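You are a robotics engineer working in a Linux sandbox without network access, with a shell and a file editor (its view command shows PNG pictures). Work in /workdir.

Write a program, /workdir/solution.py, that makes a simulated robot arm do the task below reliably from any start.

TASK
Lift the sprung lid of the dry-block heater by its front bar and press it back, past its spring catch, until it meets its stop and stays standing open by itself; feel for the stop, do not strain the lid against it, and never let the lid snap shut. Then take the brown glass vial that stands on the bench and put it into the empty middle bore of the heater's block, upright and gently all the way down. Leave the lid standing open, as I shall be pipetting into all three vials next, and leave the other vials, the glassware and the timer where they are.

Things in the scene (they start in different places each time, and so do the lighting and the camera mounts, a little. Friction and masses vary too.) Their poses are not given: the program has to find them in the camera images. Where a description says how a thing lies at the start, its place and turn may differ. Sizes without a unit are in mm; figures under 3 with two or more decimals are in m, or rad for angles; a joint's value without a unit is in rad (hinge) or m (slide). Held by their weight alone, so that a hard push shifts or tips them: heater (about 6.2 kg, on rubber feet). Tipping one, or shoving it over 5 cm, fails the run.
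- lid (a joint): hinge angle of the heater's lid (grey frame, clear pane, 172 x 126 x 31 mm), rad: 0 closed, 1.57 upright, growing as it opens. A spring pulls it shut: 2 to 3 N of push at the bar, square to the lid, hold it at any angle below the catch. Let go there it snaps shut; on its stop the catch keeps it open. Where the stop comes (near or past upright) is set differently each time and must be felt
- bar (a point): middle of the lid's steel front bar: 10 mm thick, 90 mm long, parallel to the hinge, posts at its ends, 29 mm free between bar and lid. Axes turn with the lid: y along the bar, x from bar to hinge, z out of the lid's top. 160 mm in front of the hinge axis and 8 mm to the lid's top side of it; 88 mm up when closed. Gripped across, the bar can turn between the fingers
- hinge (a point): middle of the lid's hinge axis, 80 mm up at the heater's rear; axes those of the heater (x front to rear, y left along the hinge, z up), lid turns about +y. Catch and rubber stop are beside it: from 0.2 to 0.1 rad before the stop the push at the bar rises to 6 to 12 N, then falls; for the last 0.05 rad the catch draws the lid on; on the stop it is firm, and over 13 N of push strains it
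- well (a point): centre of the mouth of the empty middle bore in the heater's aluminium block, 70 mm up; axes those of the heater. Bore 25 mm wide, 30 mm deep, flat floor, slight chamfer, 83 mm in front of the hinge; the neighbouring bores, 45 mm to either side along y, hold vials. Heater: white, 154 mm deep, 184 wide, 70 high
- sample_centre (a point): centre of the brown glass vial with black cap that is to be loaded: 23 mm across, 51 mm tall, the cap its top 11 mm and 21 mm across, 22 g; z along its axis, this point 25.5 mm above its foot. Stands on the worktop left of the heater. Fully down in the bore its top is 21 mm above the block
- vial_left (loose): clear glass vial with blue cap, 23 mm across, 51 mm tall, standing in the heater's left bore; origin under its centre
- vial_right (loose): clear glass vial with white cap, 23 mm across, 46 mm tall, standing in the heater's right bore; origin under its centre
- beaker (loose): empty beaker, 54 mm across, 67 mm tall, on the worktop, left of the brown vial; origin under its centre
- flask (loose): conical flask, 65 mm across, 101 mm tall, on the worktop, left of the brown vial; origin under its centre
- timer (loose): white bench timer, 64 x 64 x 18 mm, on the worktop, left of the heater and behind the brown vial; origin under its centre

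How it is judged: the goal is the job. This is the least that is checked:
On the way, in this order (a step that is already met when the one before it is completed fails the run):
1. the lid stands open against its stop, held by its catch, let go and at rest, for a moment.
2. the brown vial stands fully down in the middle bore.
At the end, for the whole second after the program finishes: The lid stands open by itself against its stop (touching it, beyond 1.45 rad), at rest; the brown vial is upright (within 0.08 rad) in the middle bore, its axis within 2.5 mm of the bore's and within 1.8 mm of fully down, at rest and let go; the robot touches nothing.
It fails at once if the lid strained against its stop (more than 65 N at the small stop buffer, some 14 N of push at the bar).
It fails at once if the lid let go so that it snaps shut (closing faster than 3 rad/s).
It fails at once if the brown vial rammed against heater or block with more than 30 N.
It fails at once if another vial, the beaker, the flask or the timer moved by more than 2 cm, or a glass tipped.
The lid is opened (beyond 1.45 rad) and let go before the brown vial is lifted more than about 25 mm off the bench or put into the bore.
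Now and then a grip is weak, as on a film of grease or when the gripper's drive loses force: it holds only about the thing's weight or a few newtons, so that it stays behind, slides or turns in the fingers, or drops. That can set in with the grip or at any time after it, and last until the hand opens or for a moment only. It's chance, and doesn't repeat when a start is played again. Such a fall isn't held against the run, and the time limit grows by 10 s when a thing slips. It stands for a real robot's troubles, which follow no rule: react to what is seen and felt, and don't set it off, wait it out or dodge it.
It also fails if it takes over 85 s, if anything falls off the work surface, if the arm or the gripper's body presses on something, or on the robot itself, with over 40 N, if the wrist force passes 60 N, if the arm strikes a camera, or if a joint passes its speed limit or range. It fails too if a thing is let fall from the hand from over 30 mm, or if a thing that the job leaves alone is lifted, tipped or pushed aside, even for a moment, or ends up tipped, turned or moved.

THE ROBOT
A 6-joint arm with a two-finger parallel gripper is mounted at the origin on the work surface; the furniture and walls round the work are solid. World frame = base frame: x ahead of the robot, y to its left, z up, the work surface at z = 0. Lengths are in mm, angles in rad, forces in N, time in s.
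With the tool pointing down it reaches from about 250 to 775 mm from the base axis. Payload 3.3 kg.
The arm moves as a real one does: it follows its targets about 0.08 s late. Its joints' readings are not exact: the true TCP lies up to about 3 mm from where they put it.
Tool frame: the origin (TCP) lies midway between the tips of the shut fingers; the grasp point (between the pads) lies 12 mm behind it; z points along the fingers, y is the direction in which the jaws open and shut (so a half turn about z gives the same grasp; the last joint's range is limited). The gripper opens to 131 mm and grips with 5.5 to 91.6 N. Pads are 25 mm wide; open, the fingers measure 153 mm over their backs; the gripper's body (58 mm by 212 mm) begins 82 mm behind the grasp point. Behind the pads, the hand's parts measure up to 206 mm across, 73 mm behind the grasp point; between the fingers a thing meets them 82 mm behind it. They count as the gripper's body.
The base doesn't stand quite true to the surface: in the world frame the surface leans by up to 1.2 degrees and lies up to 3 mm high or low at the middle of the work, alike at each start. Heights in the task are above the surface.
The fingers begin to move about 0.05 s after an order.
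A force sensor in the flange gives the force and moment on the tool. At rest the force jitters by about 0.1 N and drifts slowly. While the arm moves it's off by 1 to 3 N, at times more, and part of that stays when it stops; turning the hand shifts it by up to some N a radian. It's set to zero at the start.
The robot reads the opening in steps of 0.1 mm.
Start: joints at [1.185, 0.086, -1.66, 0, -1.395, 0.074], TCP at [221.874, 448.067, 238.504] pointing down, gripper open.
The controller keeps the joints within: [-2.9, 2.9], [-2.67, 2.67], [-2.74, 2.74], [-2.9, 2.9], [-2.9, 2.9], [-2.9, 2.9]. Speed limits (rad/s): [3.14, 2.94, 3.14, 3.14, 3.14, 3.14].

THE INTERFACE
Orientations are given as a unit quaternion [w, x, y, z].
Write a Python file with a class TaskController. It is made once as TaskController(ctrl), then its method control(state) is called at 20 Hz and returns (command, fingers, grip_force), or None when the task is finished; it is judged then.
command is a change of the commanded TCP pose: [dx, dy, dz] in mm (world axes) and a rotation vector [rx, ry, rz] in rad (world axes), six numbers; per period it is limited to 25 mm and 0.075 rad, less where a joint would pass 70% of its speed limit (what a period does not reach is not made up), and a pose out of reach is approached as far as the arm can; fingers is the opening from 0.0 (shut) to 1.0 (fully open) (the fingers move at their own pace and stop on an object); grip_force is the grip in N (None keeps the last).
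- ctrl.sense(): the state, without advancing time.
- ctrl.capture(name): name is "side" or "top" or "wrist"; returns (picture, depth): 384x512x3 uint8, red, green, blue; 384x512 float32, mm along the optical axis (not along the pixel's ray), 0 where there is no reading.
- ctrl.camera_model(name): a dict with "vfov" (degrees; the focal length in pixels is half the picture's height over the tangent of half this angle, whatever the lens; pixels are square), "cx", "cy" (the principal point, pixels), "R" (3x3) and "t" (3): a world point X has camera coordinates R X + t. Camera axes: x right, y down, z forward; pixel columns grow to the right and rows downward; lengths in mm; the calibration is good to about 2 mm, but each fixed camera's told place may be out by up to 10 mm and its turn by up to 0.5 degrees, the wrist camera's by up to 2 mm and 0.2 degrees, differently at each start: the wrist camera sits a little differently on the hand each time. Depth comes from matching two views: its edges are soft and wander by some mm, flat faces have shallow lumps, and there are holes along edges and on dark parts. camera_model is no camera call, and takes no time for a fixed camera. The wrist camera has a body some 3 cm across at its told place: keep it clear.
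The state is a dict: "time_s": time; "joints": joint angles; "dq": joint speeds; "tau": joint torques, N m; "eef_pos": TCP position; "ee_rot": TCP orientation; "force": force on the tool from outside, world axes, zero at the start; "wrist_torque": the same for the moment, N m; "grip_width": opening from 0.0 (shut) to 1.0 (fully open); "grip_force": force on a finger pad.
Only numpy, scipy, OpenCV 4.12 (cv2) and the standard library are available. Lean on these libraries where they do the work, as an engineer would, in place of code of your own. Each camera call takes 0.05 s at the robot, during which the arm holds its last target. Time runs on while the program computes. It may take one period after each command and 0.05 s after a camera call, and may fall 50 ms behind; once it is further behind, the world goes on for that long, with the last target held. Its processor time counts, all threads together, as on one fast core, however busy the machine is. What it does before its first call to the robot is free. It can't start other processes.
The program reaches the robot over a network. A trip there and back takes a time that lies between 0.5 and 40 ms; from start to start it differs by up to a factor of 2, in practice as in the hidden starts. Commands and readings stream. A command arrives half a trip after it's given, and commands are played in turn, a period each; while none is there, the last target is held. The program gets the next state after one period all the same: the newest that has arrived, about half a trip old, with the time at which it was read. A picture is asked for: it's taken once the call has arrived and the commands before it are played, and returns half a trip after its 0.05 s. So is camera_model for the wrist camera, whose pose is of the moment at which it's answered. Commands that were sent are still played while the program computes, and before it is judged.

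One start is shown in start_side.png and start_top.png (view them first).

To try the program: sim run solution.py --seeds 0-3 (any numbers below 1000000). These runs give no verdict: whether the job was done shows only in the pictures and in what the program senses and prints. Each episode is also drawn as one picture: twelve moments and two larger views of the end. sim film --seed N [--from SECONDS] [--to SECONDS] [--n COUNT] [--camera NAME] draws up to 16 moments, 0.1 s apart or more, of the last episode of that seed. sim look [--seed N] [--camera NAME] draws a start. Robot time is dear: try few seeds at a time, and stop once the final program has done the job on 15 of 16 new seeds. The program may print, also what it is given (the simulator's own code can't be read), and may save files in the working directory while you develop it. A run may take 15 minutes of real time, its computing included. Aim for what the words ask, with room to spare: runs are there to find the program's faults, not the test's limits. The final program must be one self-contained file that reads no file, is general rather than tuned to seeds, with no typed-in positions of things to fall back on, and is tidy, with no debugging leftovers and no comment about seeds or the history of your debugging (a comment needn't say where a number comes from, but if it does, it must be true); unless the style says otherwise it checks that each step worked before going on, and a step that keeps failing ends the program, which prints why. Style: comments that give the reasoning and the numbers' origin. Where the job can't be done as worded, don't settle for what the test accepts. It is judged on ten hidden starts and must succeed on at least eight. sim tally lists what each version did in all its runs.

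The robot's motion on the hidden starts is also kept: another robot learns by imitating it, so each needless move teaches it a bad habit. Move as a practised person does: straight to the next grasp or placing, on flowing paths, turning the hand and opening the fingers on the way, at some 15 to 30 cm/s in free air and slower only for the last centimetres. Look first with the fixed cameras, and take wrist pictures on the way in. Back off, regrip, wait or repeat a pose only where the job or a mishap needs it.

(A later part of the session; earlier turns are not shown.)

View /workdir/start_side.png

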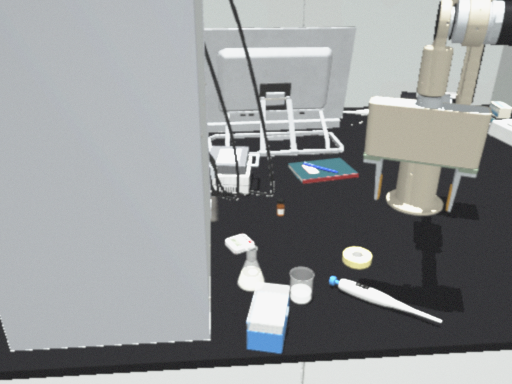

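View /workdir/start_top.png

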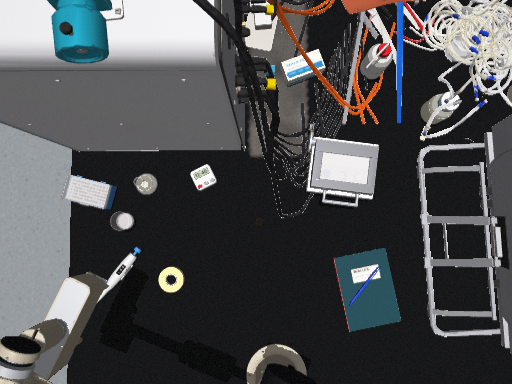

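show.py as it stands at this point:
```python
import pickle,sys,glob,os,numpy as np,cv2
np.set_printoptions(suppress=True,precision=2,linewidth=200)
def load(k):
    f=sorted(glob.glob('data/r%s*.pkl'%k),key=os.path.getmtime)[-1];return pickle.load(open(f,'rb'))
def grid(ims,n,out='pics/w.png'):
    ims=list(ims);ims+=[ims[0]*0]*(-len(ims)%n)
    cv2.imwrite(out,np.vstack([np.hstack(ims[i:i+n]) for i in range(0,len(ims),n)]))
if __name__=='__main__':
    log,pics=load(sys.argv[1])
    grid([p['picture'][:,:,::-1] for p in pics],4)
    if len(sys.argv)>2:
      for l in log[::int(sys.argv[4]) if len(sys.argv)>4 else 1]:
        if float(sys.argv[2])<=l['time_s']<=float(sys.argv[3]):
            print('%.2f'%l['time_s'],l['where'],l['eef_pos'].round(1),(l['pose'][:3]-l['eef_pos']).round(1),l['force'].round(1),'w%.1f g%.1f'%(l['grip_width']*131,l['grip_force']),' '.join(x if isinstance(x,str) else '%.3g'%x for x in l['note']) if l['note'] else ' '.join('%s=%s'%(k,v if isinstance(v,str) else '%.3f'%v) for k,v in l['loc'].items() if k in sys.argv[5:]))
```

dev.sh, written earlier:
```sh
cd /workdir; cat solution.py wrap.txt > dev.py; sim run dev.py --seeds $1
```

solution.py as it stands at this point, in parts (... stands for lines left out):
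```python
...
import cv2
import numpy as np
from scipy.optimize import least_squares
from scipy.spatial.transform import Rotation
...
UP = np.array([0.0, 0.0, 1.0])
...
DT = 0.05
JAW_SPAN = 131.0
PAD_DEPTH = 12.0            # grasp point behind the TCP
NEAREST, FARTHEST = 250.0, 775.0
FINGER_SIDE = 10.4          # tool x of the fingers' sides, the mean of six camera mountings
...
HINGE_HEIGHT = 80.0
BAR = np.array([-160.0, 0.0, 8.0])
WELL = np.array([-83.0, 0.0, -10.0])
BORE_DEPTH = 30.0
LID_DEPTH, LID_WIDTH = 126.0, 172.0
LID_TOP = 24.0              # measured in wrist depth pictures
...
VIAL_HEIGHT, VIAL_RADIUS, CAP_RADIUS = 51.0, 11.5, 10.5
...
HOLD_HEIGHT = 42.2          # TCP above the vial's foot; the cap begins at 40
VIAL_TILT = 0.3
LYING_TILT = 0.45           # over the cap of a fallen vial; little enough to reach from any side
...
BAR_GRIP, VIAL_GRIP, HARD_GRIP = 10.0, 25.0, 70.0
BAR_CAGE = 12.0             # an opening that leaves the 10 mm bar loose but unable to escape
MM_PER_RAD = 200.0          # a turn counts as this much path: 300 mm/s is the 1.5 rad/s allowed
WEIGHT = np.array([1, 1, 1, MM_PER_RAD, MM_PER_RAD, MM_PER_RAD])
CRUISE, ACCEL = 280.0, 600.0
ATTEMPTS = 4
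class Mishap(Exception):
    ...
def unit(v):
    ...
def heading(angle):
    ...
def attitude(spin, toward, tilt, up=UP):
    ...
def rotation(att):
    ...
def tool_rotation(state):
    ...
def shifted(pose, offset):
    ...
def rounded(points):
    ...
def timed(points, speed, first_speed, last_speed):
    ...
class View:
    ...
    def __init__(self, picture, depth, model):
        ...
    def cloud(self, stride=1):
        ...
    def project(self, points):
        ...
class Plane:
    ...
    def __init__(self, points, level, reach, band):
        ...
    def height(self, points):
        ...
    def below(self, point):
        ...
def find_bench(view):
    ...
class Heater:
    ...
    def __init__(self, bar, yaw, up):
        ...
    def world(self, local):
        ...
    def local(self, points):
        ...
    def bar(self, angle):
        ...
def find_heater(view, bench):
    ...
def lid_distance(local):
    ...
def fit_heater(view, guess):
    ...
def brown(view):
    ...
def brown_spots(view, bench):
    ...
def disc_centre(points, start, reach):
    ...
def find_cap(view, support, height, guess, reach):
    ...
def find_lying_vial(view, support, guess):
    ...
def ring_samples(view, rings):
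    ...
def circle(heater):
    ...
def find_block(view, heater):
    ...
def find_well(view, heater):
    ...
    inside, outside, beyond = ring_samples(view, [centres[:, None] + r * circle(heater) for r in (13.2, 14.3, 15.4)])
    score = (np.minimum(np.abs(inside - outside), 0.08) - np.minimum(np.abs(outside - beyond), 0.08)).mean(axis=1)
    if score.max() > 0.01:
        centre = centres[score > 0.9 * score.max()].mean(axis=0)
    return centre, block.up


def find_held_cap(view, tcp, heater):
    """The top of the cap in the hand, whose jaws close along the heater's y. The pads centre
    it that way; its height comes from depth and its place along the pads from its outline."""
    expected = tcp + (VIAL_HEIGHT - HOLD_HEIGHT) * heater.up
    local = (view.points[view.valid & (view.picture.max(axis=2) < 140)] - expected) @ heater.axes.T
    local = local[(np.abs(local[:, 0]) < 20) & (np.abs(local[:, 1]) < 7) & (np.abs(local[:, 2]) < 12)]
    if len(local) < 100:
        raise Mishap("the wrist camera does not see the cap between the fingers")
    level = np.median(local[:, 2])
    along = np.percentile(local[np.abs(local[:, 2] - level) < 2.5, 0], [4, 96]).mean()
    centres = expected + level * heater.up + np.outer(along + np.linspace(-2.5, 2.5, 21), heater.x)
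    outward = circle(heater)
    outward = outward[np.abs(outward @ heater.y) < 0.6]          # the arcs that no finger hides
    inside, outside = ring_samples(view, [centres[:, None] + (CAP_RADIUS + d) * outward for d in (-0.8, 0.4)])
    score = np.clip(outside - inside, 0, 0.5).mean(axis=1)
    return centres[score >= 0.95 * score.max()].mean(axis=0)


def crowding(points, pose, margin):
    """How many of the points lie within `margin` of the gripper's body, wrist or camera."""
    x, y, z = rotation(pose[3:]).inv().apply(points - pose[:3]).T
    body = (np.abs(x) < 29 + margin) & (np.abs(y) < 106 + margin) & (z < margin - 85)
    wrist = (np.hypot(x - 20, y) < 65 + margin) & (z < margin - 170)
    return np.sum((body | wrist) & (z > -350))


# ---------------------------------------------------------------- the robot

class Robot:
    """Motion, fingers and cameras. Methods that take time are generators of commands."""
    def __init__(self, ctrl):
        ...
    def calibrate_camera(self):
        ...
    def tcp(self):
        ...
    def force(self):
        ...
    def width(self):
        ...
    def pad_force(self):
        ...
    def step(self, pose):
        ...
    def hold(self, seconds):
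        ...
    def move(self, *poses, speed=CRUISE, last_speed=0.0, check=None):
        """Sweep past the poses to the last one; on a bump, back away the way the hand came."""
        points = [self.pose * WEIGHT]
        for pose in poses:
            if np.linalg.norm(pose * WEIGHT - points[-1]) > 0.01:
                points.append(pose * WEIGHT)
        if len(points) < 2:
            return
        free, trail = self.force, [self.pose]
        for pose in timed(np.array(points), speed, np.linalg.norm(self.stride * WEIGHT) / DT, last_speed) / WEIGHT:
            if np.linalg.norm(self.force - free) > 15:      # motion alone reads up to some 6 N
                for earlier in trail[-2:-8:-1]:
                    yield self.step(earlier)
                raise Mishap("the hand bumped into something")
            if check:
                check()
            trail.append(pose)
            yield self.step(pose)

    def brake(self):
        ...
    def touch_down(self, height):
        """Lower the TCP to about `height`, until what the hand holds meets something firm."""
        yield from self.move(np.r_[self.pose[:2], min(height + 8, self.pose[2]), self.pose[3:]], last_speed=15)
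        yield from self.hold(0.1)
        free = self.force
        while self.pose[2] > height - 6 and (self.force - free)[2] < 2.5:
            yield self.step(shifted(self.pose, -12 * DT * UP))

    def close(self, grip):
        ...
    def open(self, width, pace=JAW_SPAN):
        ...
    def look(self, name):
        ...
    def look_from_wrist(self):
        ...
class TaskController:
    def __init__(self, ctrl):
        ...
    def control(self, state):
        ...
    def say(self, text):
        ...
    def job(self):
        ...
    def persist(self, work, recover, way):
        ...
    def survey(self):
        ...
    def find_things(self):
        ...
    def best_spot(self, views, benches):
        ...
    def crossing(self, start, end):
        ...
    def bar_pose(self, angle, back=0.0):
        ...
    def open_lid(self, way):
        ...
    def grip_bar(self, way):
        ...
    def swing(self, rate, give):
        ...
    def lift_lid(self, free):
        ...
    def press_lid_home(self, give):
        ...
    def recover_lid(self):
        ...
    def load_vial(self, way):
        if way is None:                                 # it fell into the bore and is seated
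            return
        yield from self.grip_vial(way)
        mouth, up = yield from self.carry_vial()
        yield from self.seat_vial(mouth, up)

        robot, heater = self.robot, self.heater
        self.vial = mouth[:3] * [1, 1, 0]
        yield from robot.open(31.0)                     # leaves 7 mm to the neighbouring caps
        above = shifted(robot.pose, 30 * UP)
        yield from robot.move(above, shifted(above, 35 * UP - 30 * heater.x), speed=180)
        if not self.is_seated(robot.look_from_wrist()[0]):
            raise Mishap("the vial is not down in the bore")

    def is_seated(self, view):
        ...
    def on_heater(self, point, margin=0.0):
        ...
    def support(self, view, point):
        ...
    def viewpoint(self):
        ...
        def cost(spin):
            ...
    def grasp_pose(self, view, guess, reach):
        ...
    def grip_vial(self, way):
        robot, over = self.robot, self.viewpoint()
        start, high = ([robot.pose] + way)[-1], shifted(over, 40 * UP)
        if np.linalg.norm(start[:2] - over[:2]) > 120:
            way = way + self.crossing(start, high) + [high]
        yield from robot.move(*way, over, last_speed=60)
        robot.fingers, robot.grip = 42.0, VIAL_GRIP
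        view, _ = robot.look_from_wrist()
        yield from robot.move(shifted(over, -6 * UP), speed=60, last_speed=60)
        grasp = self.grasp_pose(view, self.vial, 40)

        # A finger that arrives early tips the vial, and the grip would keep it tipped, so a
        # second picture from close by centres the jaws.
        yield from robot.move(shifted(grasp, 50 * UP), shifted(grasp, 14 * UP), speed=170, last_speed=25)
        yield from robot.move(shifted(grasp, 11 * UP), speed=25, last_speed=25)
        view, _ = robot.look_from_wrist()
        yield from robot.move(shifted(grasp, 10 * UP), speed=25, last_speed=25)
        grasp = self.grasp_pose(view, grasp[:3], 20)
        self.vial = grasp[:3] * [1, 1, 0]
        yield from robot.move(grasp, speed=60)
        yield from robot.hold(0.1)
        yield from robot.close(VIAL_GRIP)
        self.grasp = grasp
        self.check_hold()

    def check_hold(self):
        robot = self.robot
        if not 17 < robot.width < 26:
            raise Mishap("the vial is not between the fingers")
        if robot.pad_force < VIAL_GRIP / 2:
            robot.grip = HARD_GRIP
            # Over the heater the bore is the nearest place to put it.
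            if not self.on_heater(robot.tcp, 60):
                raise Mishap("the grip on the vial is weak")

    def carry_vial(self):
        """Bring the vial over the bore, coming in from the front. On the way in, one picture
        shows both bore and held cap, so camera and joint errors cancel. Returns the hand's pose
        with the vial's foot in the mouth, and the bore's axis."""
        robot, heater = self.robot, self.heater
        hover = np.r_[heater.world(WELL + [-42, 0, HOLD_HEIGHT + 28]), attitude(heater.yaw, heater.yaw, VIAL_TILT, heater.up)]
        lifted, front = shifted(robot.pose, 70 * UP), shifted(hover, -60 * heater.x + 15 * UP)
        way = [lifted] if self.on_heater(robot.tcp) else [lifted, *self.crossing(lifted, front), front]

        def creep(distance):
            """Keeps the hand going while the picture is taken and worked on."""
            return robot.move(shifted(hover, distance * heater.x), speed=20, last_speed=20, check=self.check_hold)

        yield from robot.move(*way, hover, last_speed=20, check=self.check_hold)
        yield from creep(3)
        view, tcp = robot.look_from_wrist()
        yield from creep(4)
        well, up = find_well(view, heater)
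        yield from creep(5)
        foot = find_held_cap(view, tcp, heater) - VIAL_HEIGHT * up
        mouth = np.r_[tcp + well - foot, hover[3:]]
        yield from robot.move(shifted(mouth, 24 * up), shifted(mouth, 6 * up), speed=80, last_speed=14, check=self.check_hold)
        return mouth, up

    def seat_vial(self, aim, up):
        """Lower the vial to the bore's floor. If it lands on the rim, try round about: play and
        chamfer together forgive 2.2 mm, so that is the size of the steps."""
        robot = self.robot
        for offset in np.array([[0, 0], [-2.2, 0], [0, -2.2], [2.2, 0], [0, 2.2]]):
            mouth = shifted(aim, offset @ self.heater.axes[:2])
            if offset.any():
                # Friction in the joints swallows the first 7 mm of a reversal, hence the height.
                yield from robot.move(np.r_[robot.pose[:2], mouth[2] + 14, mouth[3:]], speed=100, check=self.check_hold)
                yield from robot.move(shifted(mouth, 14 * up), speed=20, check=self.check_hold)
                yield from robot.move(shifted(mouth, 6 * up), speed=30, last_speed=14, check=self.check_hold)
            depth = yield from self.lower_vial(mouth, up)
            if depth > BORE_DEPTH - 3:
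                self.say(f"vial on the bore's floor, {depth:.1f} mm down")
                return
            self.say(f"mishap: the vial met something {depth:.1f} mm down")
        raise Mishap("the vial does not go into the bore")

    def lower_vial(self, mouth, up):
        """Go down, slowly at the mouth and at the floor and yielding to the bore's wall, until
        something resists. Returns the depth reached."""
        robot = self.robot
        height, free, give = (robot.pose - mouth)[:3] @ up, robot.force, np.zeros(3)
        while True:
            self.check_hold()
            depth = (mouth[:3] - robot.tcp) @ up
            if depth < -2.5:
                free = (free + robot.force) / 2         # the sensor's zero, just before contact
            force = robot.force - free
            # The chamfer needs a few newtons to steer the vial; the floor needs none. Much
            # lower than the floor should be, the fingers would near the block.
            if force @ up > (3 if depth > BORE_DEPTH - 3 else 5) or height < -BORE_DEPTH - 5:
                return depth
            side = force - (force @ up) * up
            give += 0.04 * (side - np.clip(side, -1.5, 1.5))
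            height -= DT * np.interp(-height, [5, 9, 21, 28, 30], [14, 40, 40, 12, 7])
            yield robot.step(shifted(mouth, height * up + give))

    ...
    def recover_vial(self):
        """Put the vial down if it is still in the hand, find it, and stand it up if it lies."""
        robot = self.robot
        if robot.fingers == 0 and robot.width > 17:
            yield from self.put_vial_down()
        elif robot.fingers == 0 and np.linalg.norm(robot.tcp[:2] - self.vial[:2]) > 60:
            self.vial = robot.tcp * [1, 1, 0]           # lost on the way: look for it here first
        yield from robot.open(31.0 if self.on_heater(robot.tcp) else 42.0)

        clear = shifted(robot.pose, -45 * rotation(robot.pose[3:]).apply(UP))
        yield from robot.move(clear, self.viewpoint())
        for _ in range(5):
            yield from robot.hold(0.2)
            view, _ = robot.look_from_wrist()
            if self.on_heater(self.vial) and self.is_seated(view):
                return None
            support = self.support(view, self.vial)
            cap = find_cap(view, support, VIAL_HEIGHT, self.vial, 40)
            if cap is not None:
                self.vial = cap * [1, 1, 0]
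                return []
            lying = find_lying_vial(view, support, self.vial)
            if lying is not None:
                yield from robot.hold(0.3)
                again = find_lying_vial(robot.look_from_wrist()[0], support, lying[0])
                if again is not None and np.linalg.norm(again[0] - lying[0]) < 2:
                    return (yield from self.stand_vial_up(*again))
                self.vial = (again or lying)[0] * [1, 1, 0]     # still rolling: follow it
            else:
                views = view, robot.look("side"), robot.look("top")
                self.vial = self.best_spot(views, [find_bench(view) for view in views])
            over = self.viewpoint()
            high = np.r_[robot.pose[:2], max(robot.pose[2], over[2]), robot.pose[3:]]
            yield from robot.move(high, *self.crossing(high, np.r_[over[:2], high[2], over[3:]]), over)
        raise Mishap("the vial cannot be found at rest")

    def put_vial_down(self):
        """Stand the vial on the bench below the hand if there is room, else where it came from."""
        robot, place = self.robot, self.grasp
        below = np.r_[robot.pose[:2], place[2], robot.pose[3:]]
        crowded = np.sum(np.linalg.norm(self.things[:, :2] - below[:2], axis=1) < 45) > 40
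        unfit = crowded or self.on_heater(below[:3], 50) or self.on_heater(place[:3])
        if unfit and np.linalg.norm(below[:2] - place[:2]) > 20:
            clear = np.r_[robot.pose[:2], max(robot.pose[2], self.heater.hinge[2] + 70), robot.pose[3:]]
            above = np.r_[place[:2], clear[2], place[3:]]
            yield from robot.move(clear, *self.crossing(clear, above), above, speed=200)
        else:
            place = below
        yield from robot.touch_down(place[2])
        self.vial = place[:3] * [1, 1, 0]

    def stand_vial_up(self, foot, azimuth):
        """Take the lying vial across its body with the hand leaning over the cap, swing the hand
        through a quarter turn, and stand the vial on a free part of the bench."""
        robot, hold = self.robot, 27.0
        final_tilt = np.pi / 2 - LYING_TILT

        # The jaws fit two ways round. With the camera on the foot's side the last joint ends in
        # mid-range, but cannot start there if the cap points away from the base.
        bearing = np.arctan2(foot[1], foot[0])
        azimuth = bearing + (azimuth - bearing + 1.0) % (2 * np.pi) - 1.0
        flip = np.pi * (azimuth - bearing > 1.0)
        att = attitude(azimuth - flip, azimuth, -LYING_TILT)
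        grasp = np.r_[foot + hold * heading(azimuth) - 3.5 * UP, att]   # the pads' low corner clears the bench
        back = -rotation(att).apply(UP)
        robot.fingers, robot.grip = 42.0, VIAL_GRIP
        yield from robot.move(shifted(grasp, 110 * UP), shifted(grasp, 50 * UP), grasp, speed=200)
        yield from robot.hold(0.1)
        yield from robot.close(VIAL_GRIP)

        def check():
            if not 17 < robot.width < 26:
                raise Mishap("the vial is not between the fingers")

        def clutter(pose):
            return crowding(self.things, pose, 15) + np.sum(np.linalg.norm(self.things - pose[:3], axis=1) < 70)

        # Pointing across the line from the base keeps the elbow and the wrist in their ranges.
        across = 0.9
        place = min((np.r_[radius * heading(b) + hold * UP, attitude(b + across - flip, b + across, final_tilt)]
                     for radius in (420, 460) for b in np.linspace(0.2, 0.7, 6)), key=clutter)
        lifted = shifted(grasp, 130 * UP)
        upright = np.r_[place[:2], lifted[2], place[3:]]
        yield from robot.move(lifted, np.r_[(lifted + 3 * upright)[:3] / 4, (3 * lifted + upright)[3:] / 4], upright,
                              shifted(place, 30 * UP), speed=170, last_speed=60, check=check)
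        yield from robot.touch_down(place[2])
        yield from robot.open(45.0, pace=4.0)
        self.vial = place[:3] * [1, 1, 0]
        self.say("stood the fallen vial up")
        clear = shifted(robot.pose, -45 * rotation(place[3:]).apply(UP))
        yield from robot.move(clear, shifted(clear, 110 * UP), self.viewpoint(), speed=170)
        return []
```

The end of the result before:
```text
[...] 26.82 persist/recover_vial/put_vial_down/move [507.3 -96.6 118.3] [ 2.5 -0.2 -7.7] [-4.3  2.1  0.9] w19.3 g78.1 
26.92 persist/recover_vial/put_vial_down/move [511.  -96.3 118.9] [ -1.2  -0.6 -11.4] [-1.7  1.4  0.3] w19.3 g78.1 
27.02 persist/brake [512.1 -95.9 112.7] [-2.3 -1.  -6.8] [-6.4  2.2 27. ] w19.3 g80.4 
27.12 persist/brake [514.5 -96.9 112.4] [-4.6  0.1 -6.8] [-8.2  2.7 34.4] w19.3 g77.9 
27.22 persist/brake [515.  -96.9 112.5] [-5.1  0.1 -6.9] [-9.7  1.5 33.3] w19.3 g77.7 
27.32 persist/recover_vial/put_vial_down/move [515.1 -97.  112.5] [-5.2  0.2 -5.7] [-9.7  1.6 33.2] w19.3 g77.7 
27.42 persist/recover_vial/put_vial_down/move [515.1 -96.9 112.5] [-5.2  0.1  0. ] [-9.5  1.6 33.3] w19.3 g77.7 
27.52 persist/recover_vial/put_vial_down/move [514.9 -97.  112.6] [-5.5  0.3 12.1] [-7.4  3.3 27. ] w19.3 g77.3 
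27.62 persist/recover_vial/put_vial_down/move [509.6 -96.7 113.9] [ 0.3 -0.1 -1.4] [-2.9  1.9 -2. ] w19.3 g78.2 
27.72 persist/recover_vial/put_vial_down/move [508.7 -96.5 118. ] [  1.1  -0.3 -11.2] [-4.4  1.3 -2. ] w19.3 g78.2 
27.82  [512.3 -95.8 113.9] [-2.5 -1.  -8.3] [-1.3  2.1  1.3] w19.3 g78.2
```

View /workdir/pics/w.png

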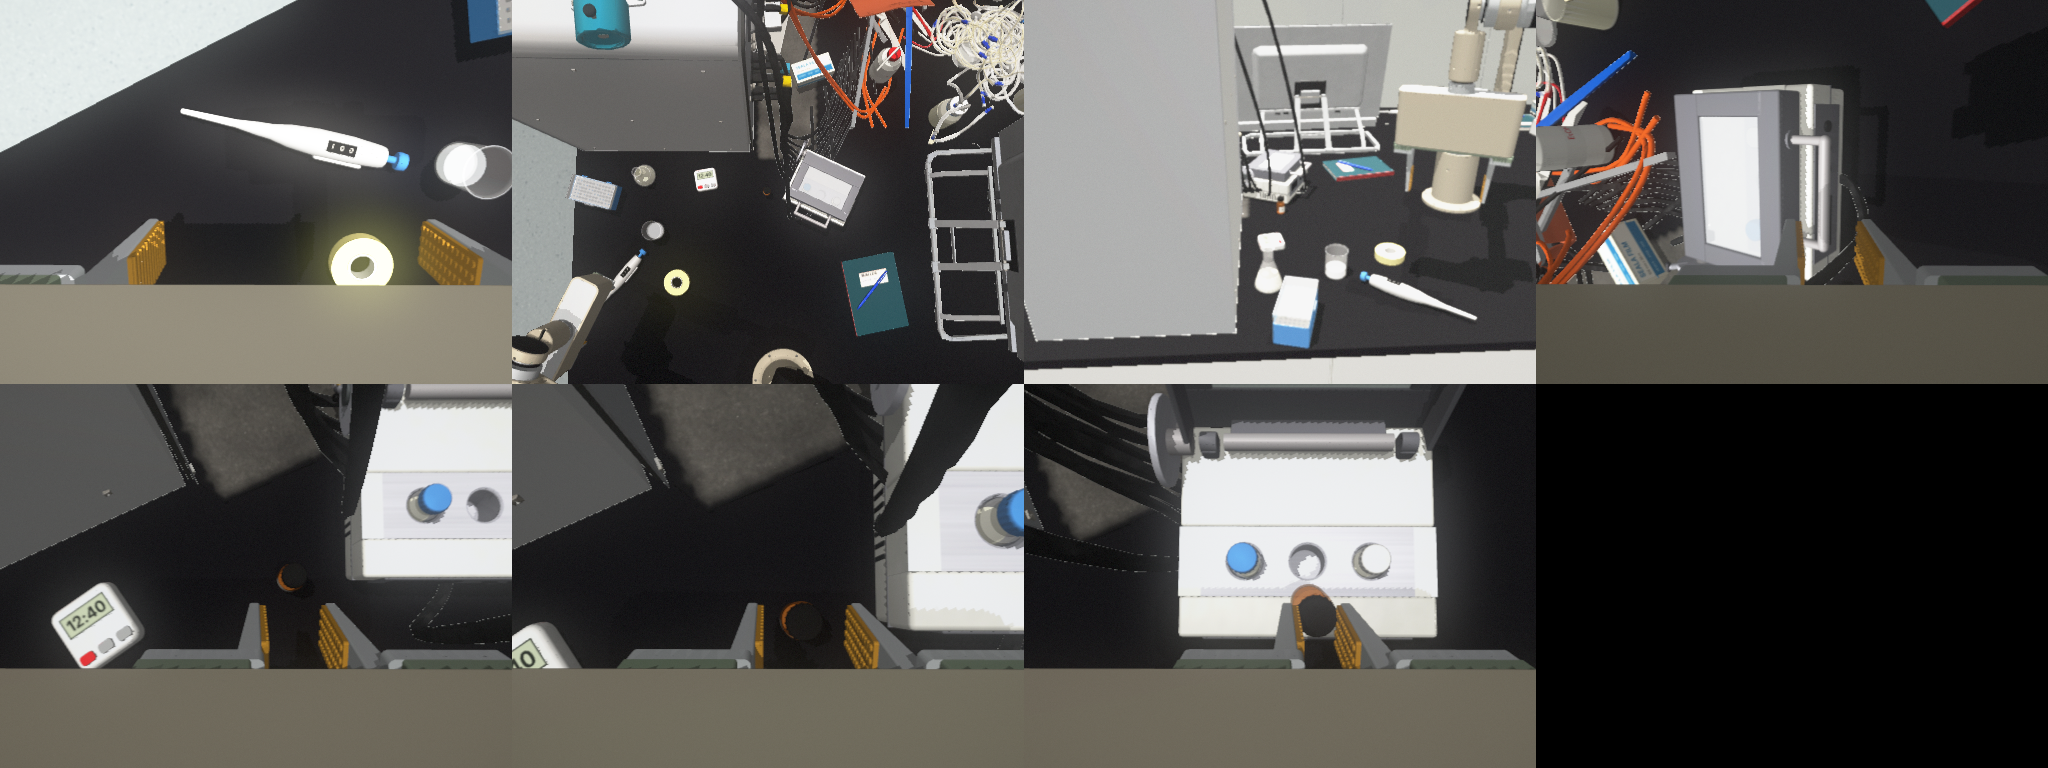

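```bash
cd /workdir && python3 show.py 18765 15.1 15.45 1; cat > t10.py <<'EOF'
import sys,numpy as np,cv2,glob,pickle
from solution import *
from show import load,grid
np.set_printoptions(suppress=True,precision=2,linewidth=200)
ims=[];ds=[]
for k in sys.argv[1:]:
    log,pics=load(k)
    for p in pics:
        if p['name']=='wrist' and 17<p['width']<24 and p['tcp'][2]>120:
            v=View(p['picture'],p['depth'],p['model']);h=Heater(*p['heater'])
            c=find_held_cap(v,p['tcp'],h)
            print(k,'cap-tcp',h.axes@(c-p['tcp']),'eye-cap',h.axes@(v.eye-c),'f',v.focal)
            u=v.project(c).astype(int)
            box=np.s_[u[1]-50:u[1]+50,u[0]-50:u[0]+50]
            im=cv2.resize((255*(p['picture'][box]/255)**.6).astype(np.uint8)[:,:,::-1],None,fx=4,fy=4,interpolation=cv2.INTER_NEAREST)
            z=(v.points[box]-c)@h.up
            d=cv2.applyColorMap(np.clip((z+60)*4,0,255).astype(np.uint8),cv2.COLORMAP_JET);d[~v.valid[box]]=0
            ims.append(im);ds.append(cv2.resize(d,None,fx=4,fy=4,interpolation=cv2.INTER_NEAREST))
            L=(v.cloud()-c)@h.axes.T;L=L[(np.hypot(L[:,0],L[:,1])<8)&(abs(L[:,2])<4)]
            print('   cap slope',np.linalg.lstsq(np.c_[L[:,:2],np.ones(len(L))],L[:,2],rcond=None)[0]*[100,100,1],len(L))
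grid(ims+ds,len(ims),'pics/z.png')
EOF
python3 t10.py 18765 33654 95906 68457 69866
```

View /workdir/pics/z.png

```text
15.12 persist/load_vial/carry_vial/move [521.9  47.2  55.4] [-1.9 -0.1 33.6] [-2.7  1.3 -2. ] w20.9 g25.0 
15.17 persist/load_vial/carry_vial/move [522.5  47.5  64.2] [-7.7 -1.6 33. ] [-2.9  0.4 -1.1] w20.9 g25.0 
15.22 persist/load_vial/carry_vial/move [522.2  47.4  74.2] [-14.4  -3.1  30. ] [-2.1  0.9 -1.3] w20.9 g25.0 
15.27 persist/load_vial/carry_vial/move [520.2  47.   84.4] [-21.5  -4.8  25.5] [-0.5  0.3 -1.2] w20.8 g7.8 
15.32 persist/load_vial/carry_vial/move [517.5  46.5  94.9] [-30.   -7.   19.3] [-0.4  1.7 -0.1] w19.5 g75.2 
15.37 persist/load_vial/carry_vial/move [513.1  45.7 104.2] [-38.7  -9.2  12.7] [0.9 1.6 0.5] w19.3 g77.9 
15.42 persist/load_vial/carry_vial/move [505.5  44.  111.2] [-44.8 -10.7   7.1] [0.3 2.8 1.8] w19.3 g77.9 
18765 cap-tcp [3.28 0.   8.72] eye-cap [  5.83  19.71 186.97] f 373.8444257775063
   cap slope [16.26  2.03  0.3 ] 803
33654 cap-tcp [ 0.56 -0.    8.99] eye-cap [  8.31  19.76 186.62] f 373.8444257775063
   cap slope [0.4  1.75 0.16] 717
95906 cap-tcp [0.32 0.   9.18] eye-cap [  6.3   19.71 185.7 ] f 373.8444257775063
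   cap slope [1.13 0.29 0.14] 641
68457 cap-tcp [ 0.59 -0.    9.9 ] eye-cap [  8.    18.48 185.63] f 373.8444257775063
   cap slope [0.31 0.36 0.11] 823
69866 cap-tcp [0.23 0.   9.16] eye-cap [  7.4   19.99 186.03] f 373.8444257775063
   cap slope [ 0.7  -0.43  0.1 ] 817
```

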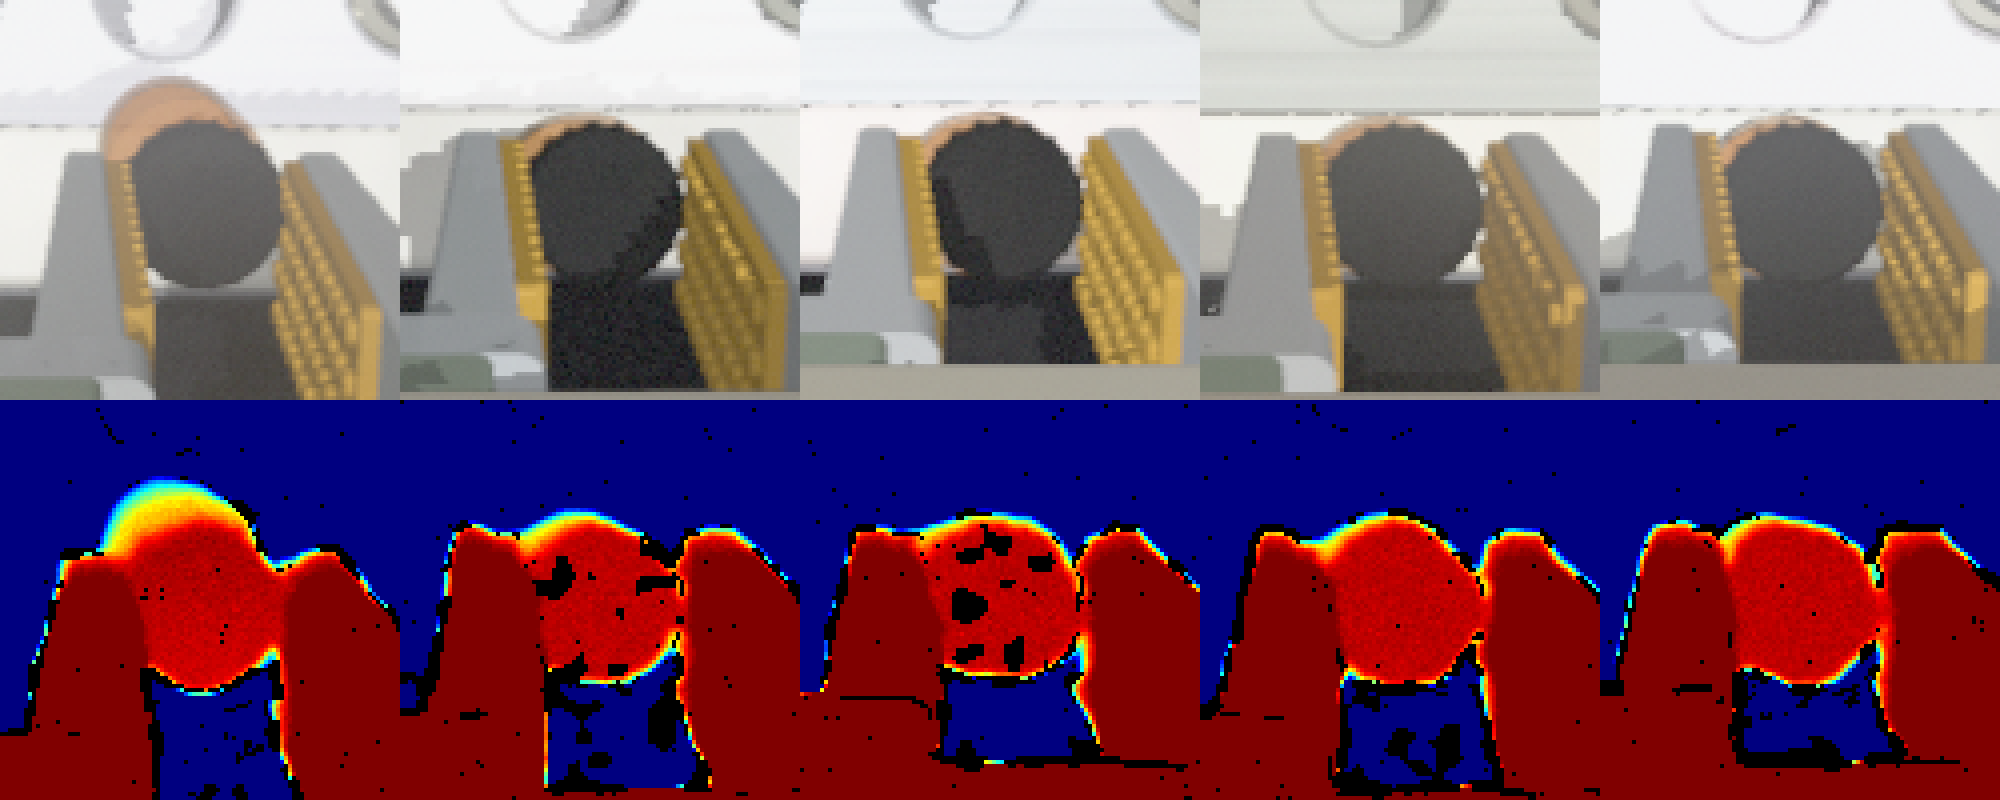

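```bash
cd /workdir && python3 - <<'EOF'
s=open('solution.py').read()
def rep(a,b,n=1):
    global s
    assert s.count(a)==n,(a,s.count(a))
    s=s.replace(a,b)
def between(a,b,new):
    global s
    i=s.index(a); j=s.index(b,i); s=s[:i]+new+s[j:]
between("def find_held_cap(","def crowding(",'''def find_held_cap(view, tcp, heater):
    """The top of the cap in the hand, whose jaws close along the heater's y, and the angle by
    which the vial's foot has swung to the rear. The pads centre the cap and keep it square
    along y; its height and slope come from depth and its place along the pads from its outline."""
    expected = tcp + (VIAL_HEIGHT - HOLD_HEIGHT) * heater.up
    local = (view.points[view.valid & (view.picture.max(axis=2) < 140)] - expected) @ heater.axes.T
    x, y, z = local[(np.abs(local) < [20, 7, 12]).all(axis=1)].T
    if len(z) < 200:
        raise Mishap("the wrist camera does not see the cap between the fingers")
    level = np.percentile(z, 50, method="nearest")
    along = np.percentile(x[np.abs(z - level) < 2.5], [4, 96]).mean()
    inner = (np.hypot(x - along, y) < 8) & (np.abs(z - level) < 5)
    if inner.sum() < 100:
        raise Mishap("the wrist camera does not see the top of the cap")
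    slope, level = np.polyfit(x[inner] - along, z[inner], 1)
    centres = expected + level * heater.up + np.outer(along + np.linspace(-2.5, 2.5, 21), heater.x)
    outward = circle(heater)
    outward = outward[np.abs(outward @ heater.y) < 0.6]          # the arcs that no finger hides
    inside, outside = ring_samples(view, [centres[:, None] + (CAP_RADIUS + d) * outward for d in (-0.8, 0.4)])
    score = np.clip(outside - inside, 0, 0.5).mean(axis=1)
    swung = np.arctan(slope) if abs(slope) > 0.025 else 0.0     # upright vials read up to 0.02
    return centres[score >= 0.95 * score.max()].mean(axis=0), swung


''')
rep('''            if np.linalg.norm(self.force - free) > 15:      # motion alone reads up to some 6 N
                for earlier in trail[-2:-8:-1]:
                    yield self.step(earlier)
''','''            # Motion alone reads up to some 6 N. A force that falls is a contact being left.
            if np.linalg.norm(self.force - free) > 15 and np.linalg.norm(self.force) > np.linalg.norm(free):
                for earlier in trail[-2:-8:-1]:
                    yield self.step(earlier)
                yield from self.hold(DT)
''')
rep("min(height + 8, self.pose[2])","min(height + 10, self.pose[2])")
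rep('''        yield from self.grip_vial(way)
        mouth, up = yield from self.carry_vial()
        yield from self.seat_vial(mouth, up)

        robot, heater = self.robot, self.heater
        self.vial = mouth[:3] * [1, 1, 0]
''','''        yield from self.grip_vial(way)
        yield from self.seat_vial()

        robot, heater = self.robot, self.heater
        self.vial = robot.tcp * [1, 1, 0]
''')
rep("        self.grasp = grasp\n","        self.grasp, self.swung, self.weak_periods = grasp, 0.0, 0\n")
between("    def check_hold(self):","    def lower_vial(",'''    def check_hold(self):
        """A slack grip is tightened. If that has not helped by the time the order has taken
        effect, the vial has to be put down, unless the bore is the nearest place for it."""
        robot = self.robot
        if not 17 < robot.width < 26:
            raise Mishap("the vial is not between the fingers")
        self.weak_periods = self.weak_periods + 1 if robot.pad_force < VIAL_GRIP / 2 else 0
        if self.weak_periods and robot.grip < HARD_GRIP:
            robot.grip = HARD_GRIP
            self.say("mishap: the grip on the vial slackened")
        if self.weak_periods > 3 and np.linalg.norm((robot.tcp - self.heater.world(WELL))[:2]) > 110:
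            raise Mishap("the grip on the vial stays weak")

    def seat_vial(self):
        """Carry the vial in from the front and lower it to the bore's floor. If it lands on the
        rim it is lifted, looked at again in case it has slipped, and tried a little to one side."""
        robot, heater = self.robot, self.heater
        hover = np.r_[heater.world(WELL + [-42, 0, HOLD_HEIGHT + 28]),
                      attitude(heater.yaw, heater.yaw, VIAL_TILT, heater.up)]
        lifted, front = shifted(robot.pose, 70 * UP), shifted(hover, -60 * heater.x + 15 * UP)
        way = [lifted] if self.on_heater(robot.tcp) else [lifted, *self.crossing(lifted, front), front]
        for offset in ([0, 0], [-1.5, 0], [1.5, 0], [0, -1.5], [0, 1.5]):
            yield from robot.move(*way, hover, last_speed=20, check=self.check_hold)
            mouth, up = yield from self.aim_vial(hover)
            mouth = shifted(mouth, offset @ heater.axes[:2])
            yield from robot.move(shifted(mouth, 24 * up), shifted(mouth, 6 * up),
                                  speed=80, last_speed=14, check=self.check_hold)
            depth = yield from self.lower_vial(mouth, up)
            if depth > BORE_DEPTH - 3:
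                self.say(f"vial on the bore's floor, {depth:.1f} mm down")
                return
            self.say(f"mishap: the vial met something {depth:.1f} mm down")
            yield from robot.move(shifted(mouth, 20 * up), speed=100, last_speed=60, check=self.check_hold)
            way = [shifted(mouth, 30 * up)]
        raise Mishap("the vial does not go into the bore")

    def aim_vial(self, hover):
        """One picture shows both bore and held cap, so camera and joint errors cancel. Returns
        the hand's pose with the vial upright and its foot in the mouth, and the bore's axis."""
        robot, heater = self.robot, self.heater

        def creep(distance):
            """Keeps the hand going while the picture is taken and worked on."""
            return robot.move(shifted(hover, distance * heater.x), speed=20, last_speed=20, check=self.check_hold)

        yield from creep(3)
        view, tcp = robot.look_from_wrist()
        yield from creep(4)
        well, up = find_well(view, heater)
        yield from creep(5)
        cap, self.swung = find_held_cap(view, tcp, heater)
        if self.swung:
            self.say(f"mishap: the vial has swung by {self.swung:.2f} rad in the fingers")
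        if not -0.3 < self.swung < 0.22:                # righting it would bring the camera to the lid
            raise Mishap("the vial hangs too crooked to be loaded")
        to_cap = Rotation.from_rotvec(self.swung * heater.y).apply(cap - tcp)
        att = attitude(heater.yaw, heater.yaw, VIAL_TILT - self.swung, heater.up)
        return np.r_[well + VIAL_HEIGHT * up - to_cap, att], up

''')
between("    def put_vial_down(self):","    def stand_vial_up(",'''    def put_vial_down(self):
        """Stand the vial on the nearest free spot of the bench, which may be where it came from."""
        robot, here = self.robot, self.robot.pose
        low = self.things[self.things[:, 2] < 120, :2]
        spots = [here[:2] + r * heading(a)[:2] for r in (0, 40, 80, 120, 160) for a in np.arange(8) * np.pi / 4]
        spots = [spot for spot in spots if 330 < np.linalg.norm(spot) < self.lane + 50
                 and np.sum(np.linalg.norm(low - spot, axis=1) < 60) < 30]
        if not self.on_heater(self.grasp[:3]) or not spots:
            spots.append(self.grasp[:2])
        spot = min(spots, key=lambda spot: np.linalg.norm(spot - here[:2]))
        att = attitude(here[3], here[3], VIAL_TILT - np.clip(self.swung, -0.4, 0.4), self.heater.up)
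        above = np.r_[spot, max(here[2], self.grasp[2] + 10), att]
        if self.on_heater(here[:3], 15):                # clear the vials in the block first
            above[2] = self.heater.world(WELL)[2] + HOLD_HEIGHT + 30
            yield from robot.move(np.r_[here[:2], above[2], here[3:]], above, speed=200)
        else:
            yield from robot.move(above, speed=200)
        yield from robot.touch_down(self.grasp[2] if self.on_heater(above[:3]) else min(self.grasp[2], HOLD_HEIGHT + 8))
        self.vial = above[:3] * [1, 1, 0]

''')
rep("        back = -rotation(att).apply(UP)\n","")
rep("        yield from robot.open(31.0 if self.on_heater(robot.tcp) else 42.0)\n","        yield from robot.open(31.0 if self.on_heater(robot.tcp) else 42.0, pace=4.0)\n")
open('solution.py','w').write(s)
t=open('inj.txt').read().replace("'carry_vial'","'seat_vial'")
open('inj.txt','w').write(t)
t=open('t10.py').read().replace("c=find_held_cap(v,p['tcp'],h)","c,sw=find_held_cap(v,p['tcp'],h);print('swung',sw)")
open('t10.py','w').write(t)
EOF
python3 -m pyflakes solution.py; python3 t10.py 18765 33654 95906 68457 69866; sh dev.sh 100
```

```text
swung 0.16093937845814146
18765 cap-tcp [ 3.28 -0.    8.98] eye-cap [  5.83  19.71 186.71] f 373.8444257775063
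   cap slope [16.26  2.03  0.03] 803
swung 0.0
33654 cap-tcp [ 0.56 -0.    9.13] eye-cap [  8.31  19.76 186.48] f 373.8444257775063
   cap slope [0.4  1.75 0.01] 717
swung 0.0
95906 cap-tcp [0.32 0.   9.32] eye-cap [  6.3   19.71 185.56] f 373.8444257775063
   cap slope [ 1.13  0.29 -0.  ] 641
swung 0.0
68457 cap-tcp [ 0.59 -0.   10.02] eye-cap [  8.    18.48 185.51] f 373.8444257775063
   cap slope [ 0.31  0.36 -0.  ] 823
swung 0.0
69866 cap-tcp [0.23 0.   9.26] eye-cap [  7.4   19.99 185.93] f 373.8444257775063
   cap slope [ 0.7  -0.43  0.  ] 817
seed 100: ran (22.67 s)
  peaks (forces smoothed over 0.04 s; joint_speed as a share of its limit): {'wrist_N': 21.26, 'joint_speed': 0.38}
  printed:
      9.9 s  lid on its stop at 1.95 rad, after a catch of 8 N
     20.2 s  vial on the bore's floor, 29.4 mm down
     21.4 s  done: the lid stands open and the vial is seated
    saved r18765_22935
seed 100 drawn, picture: /workdir/pics/film_19_100.png
1 run
```

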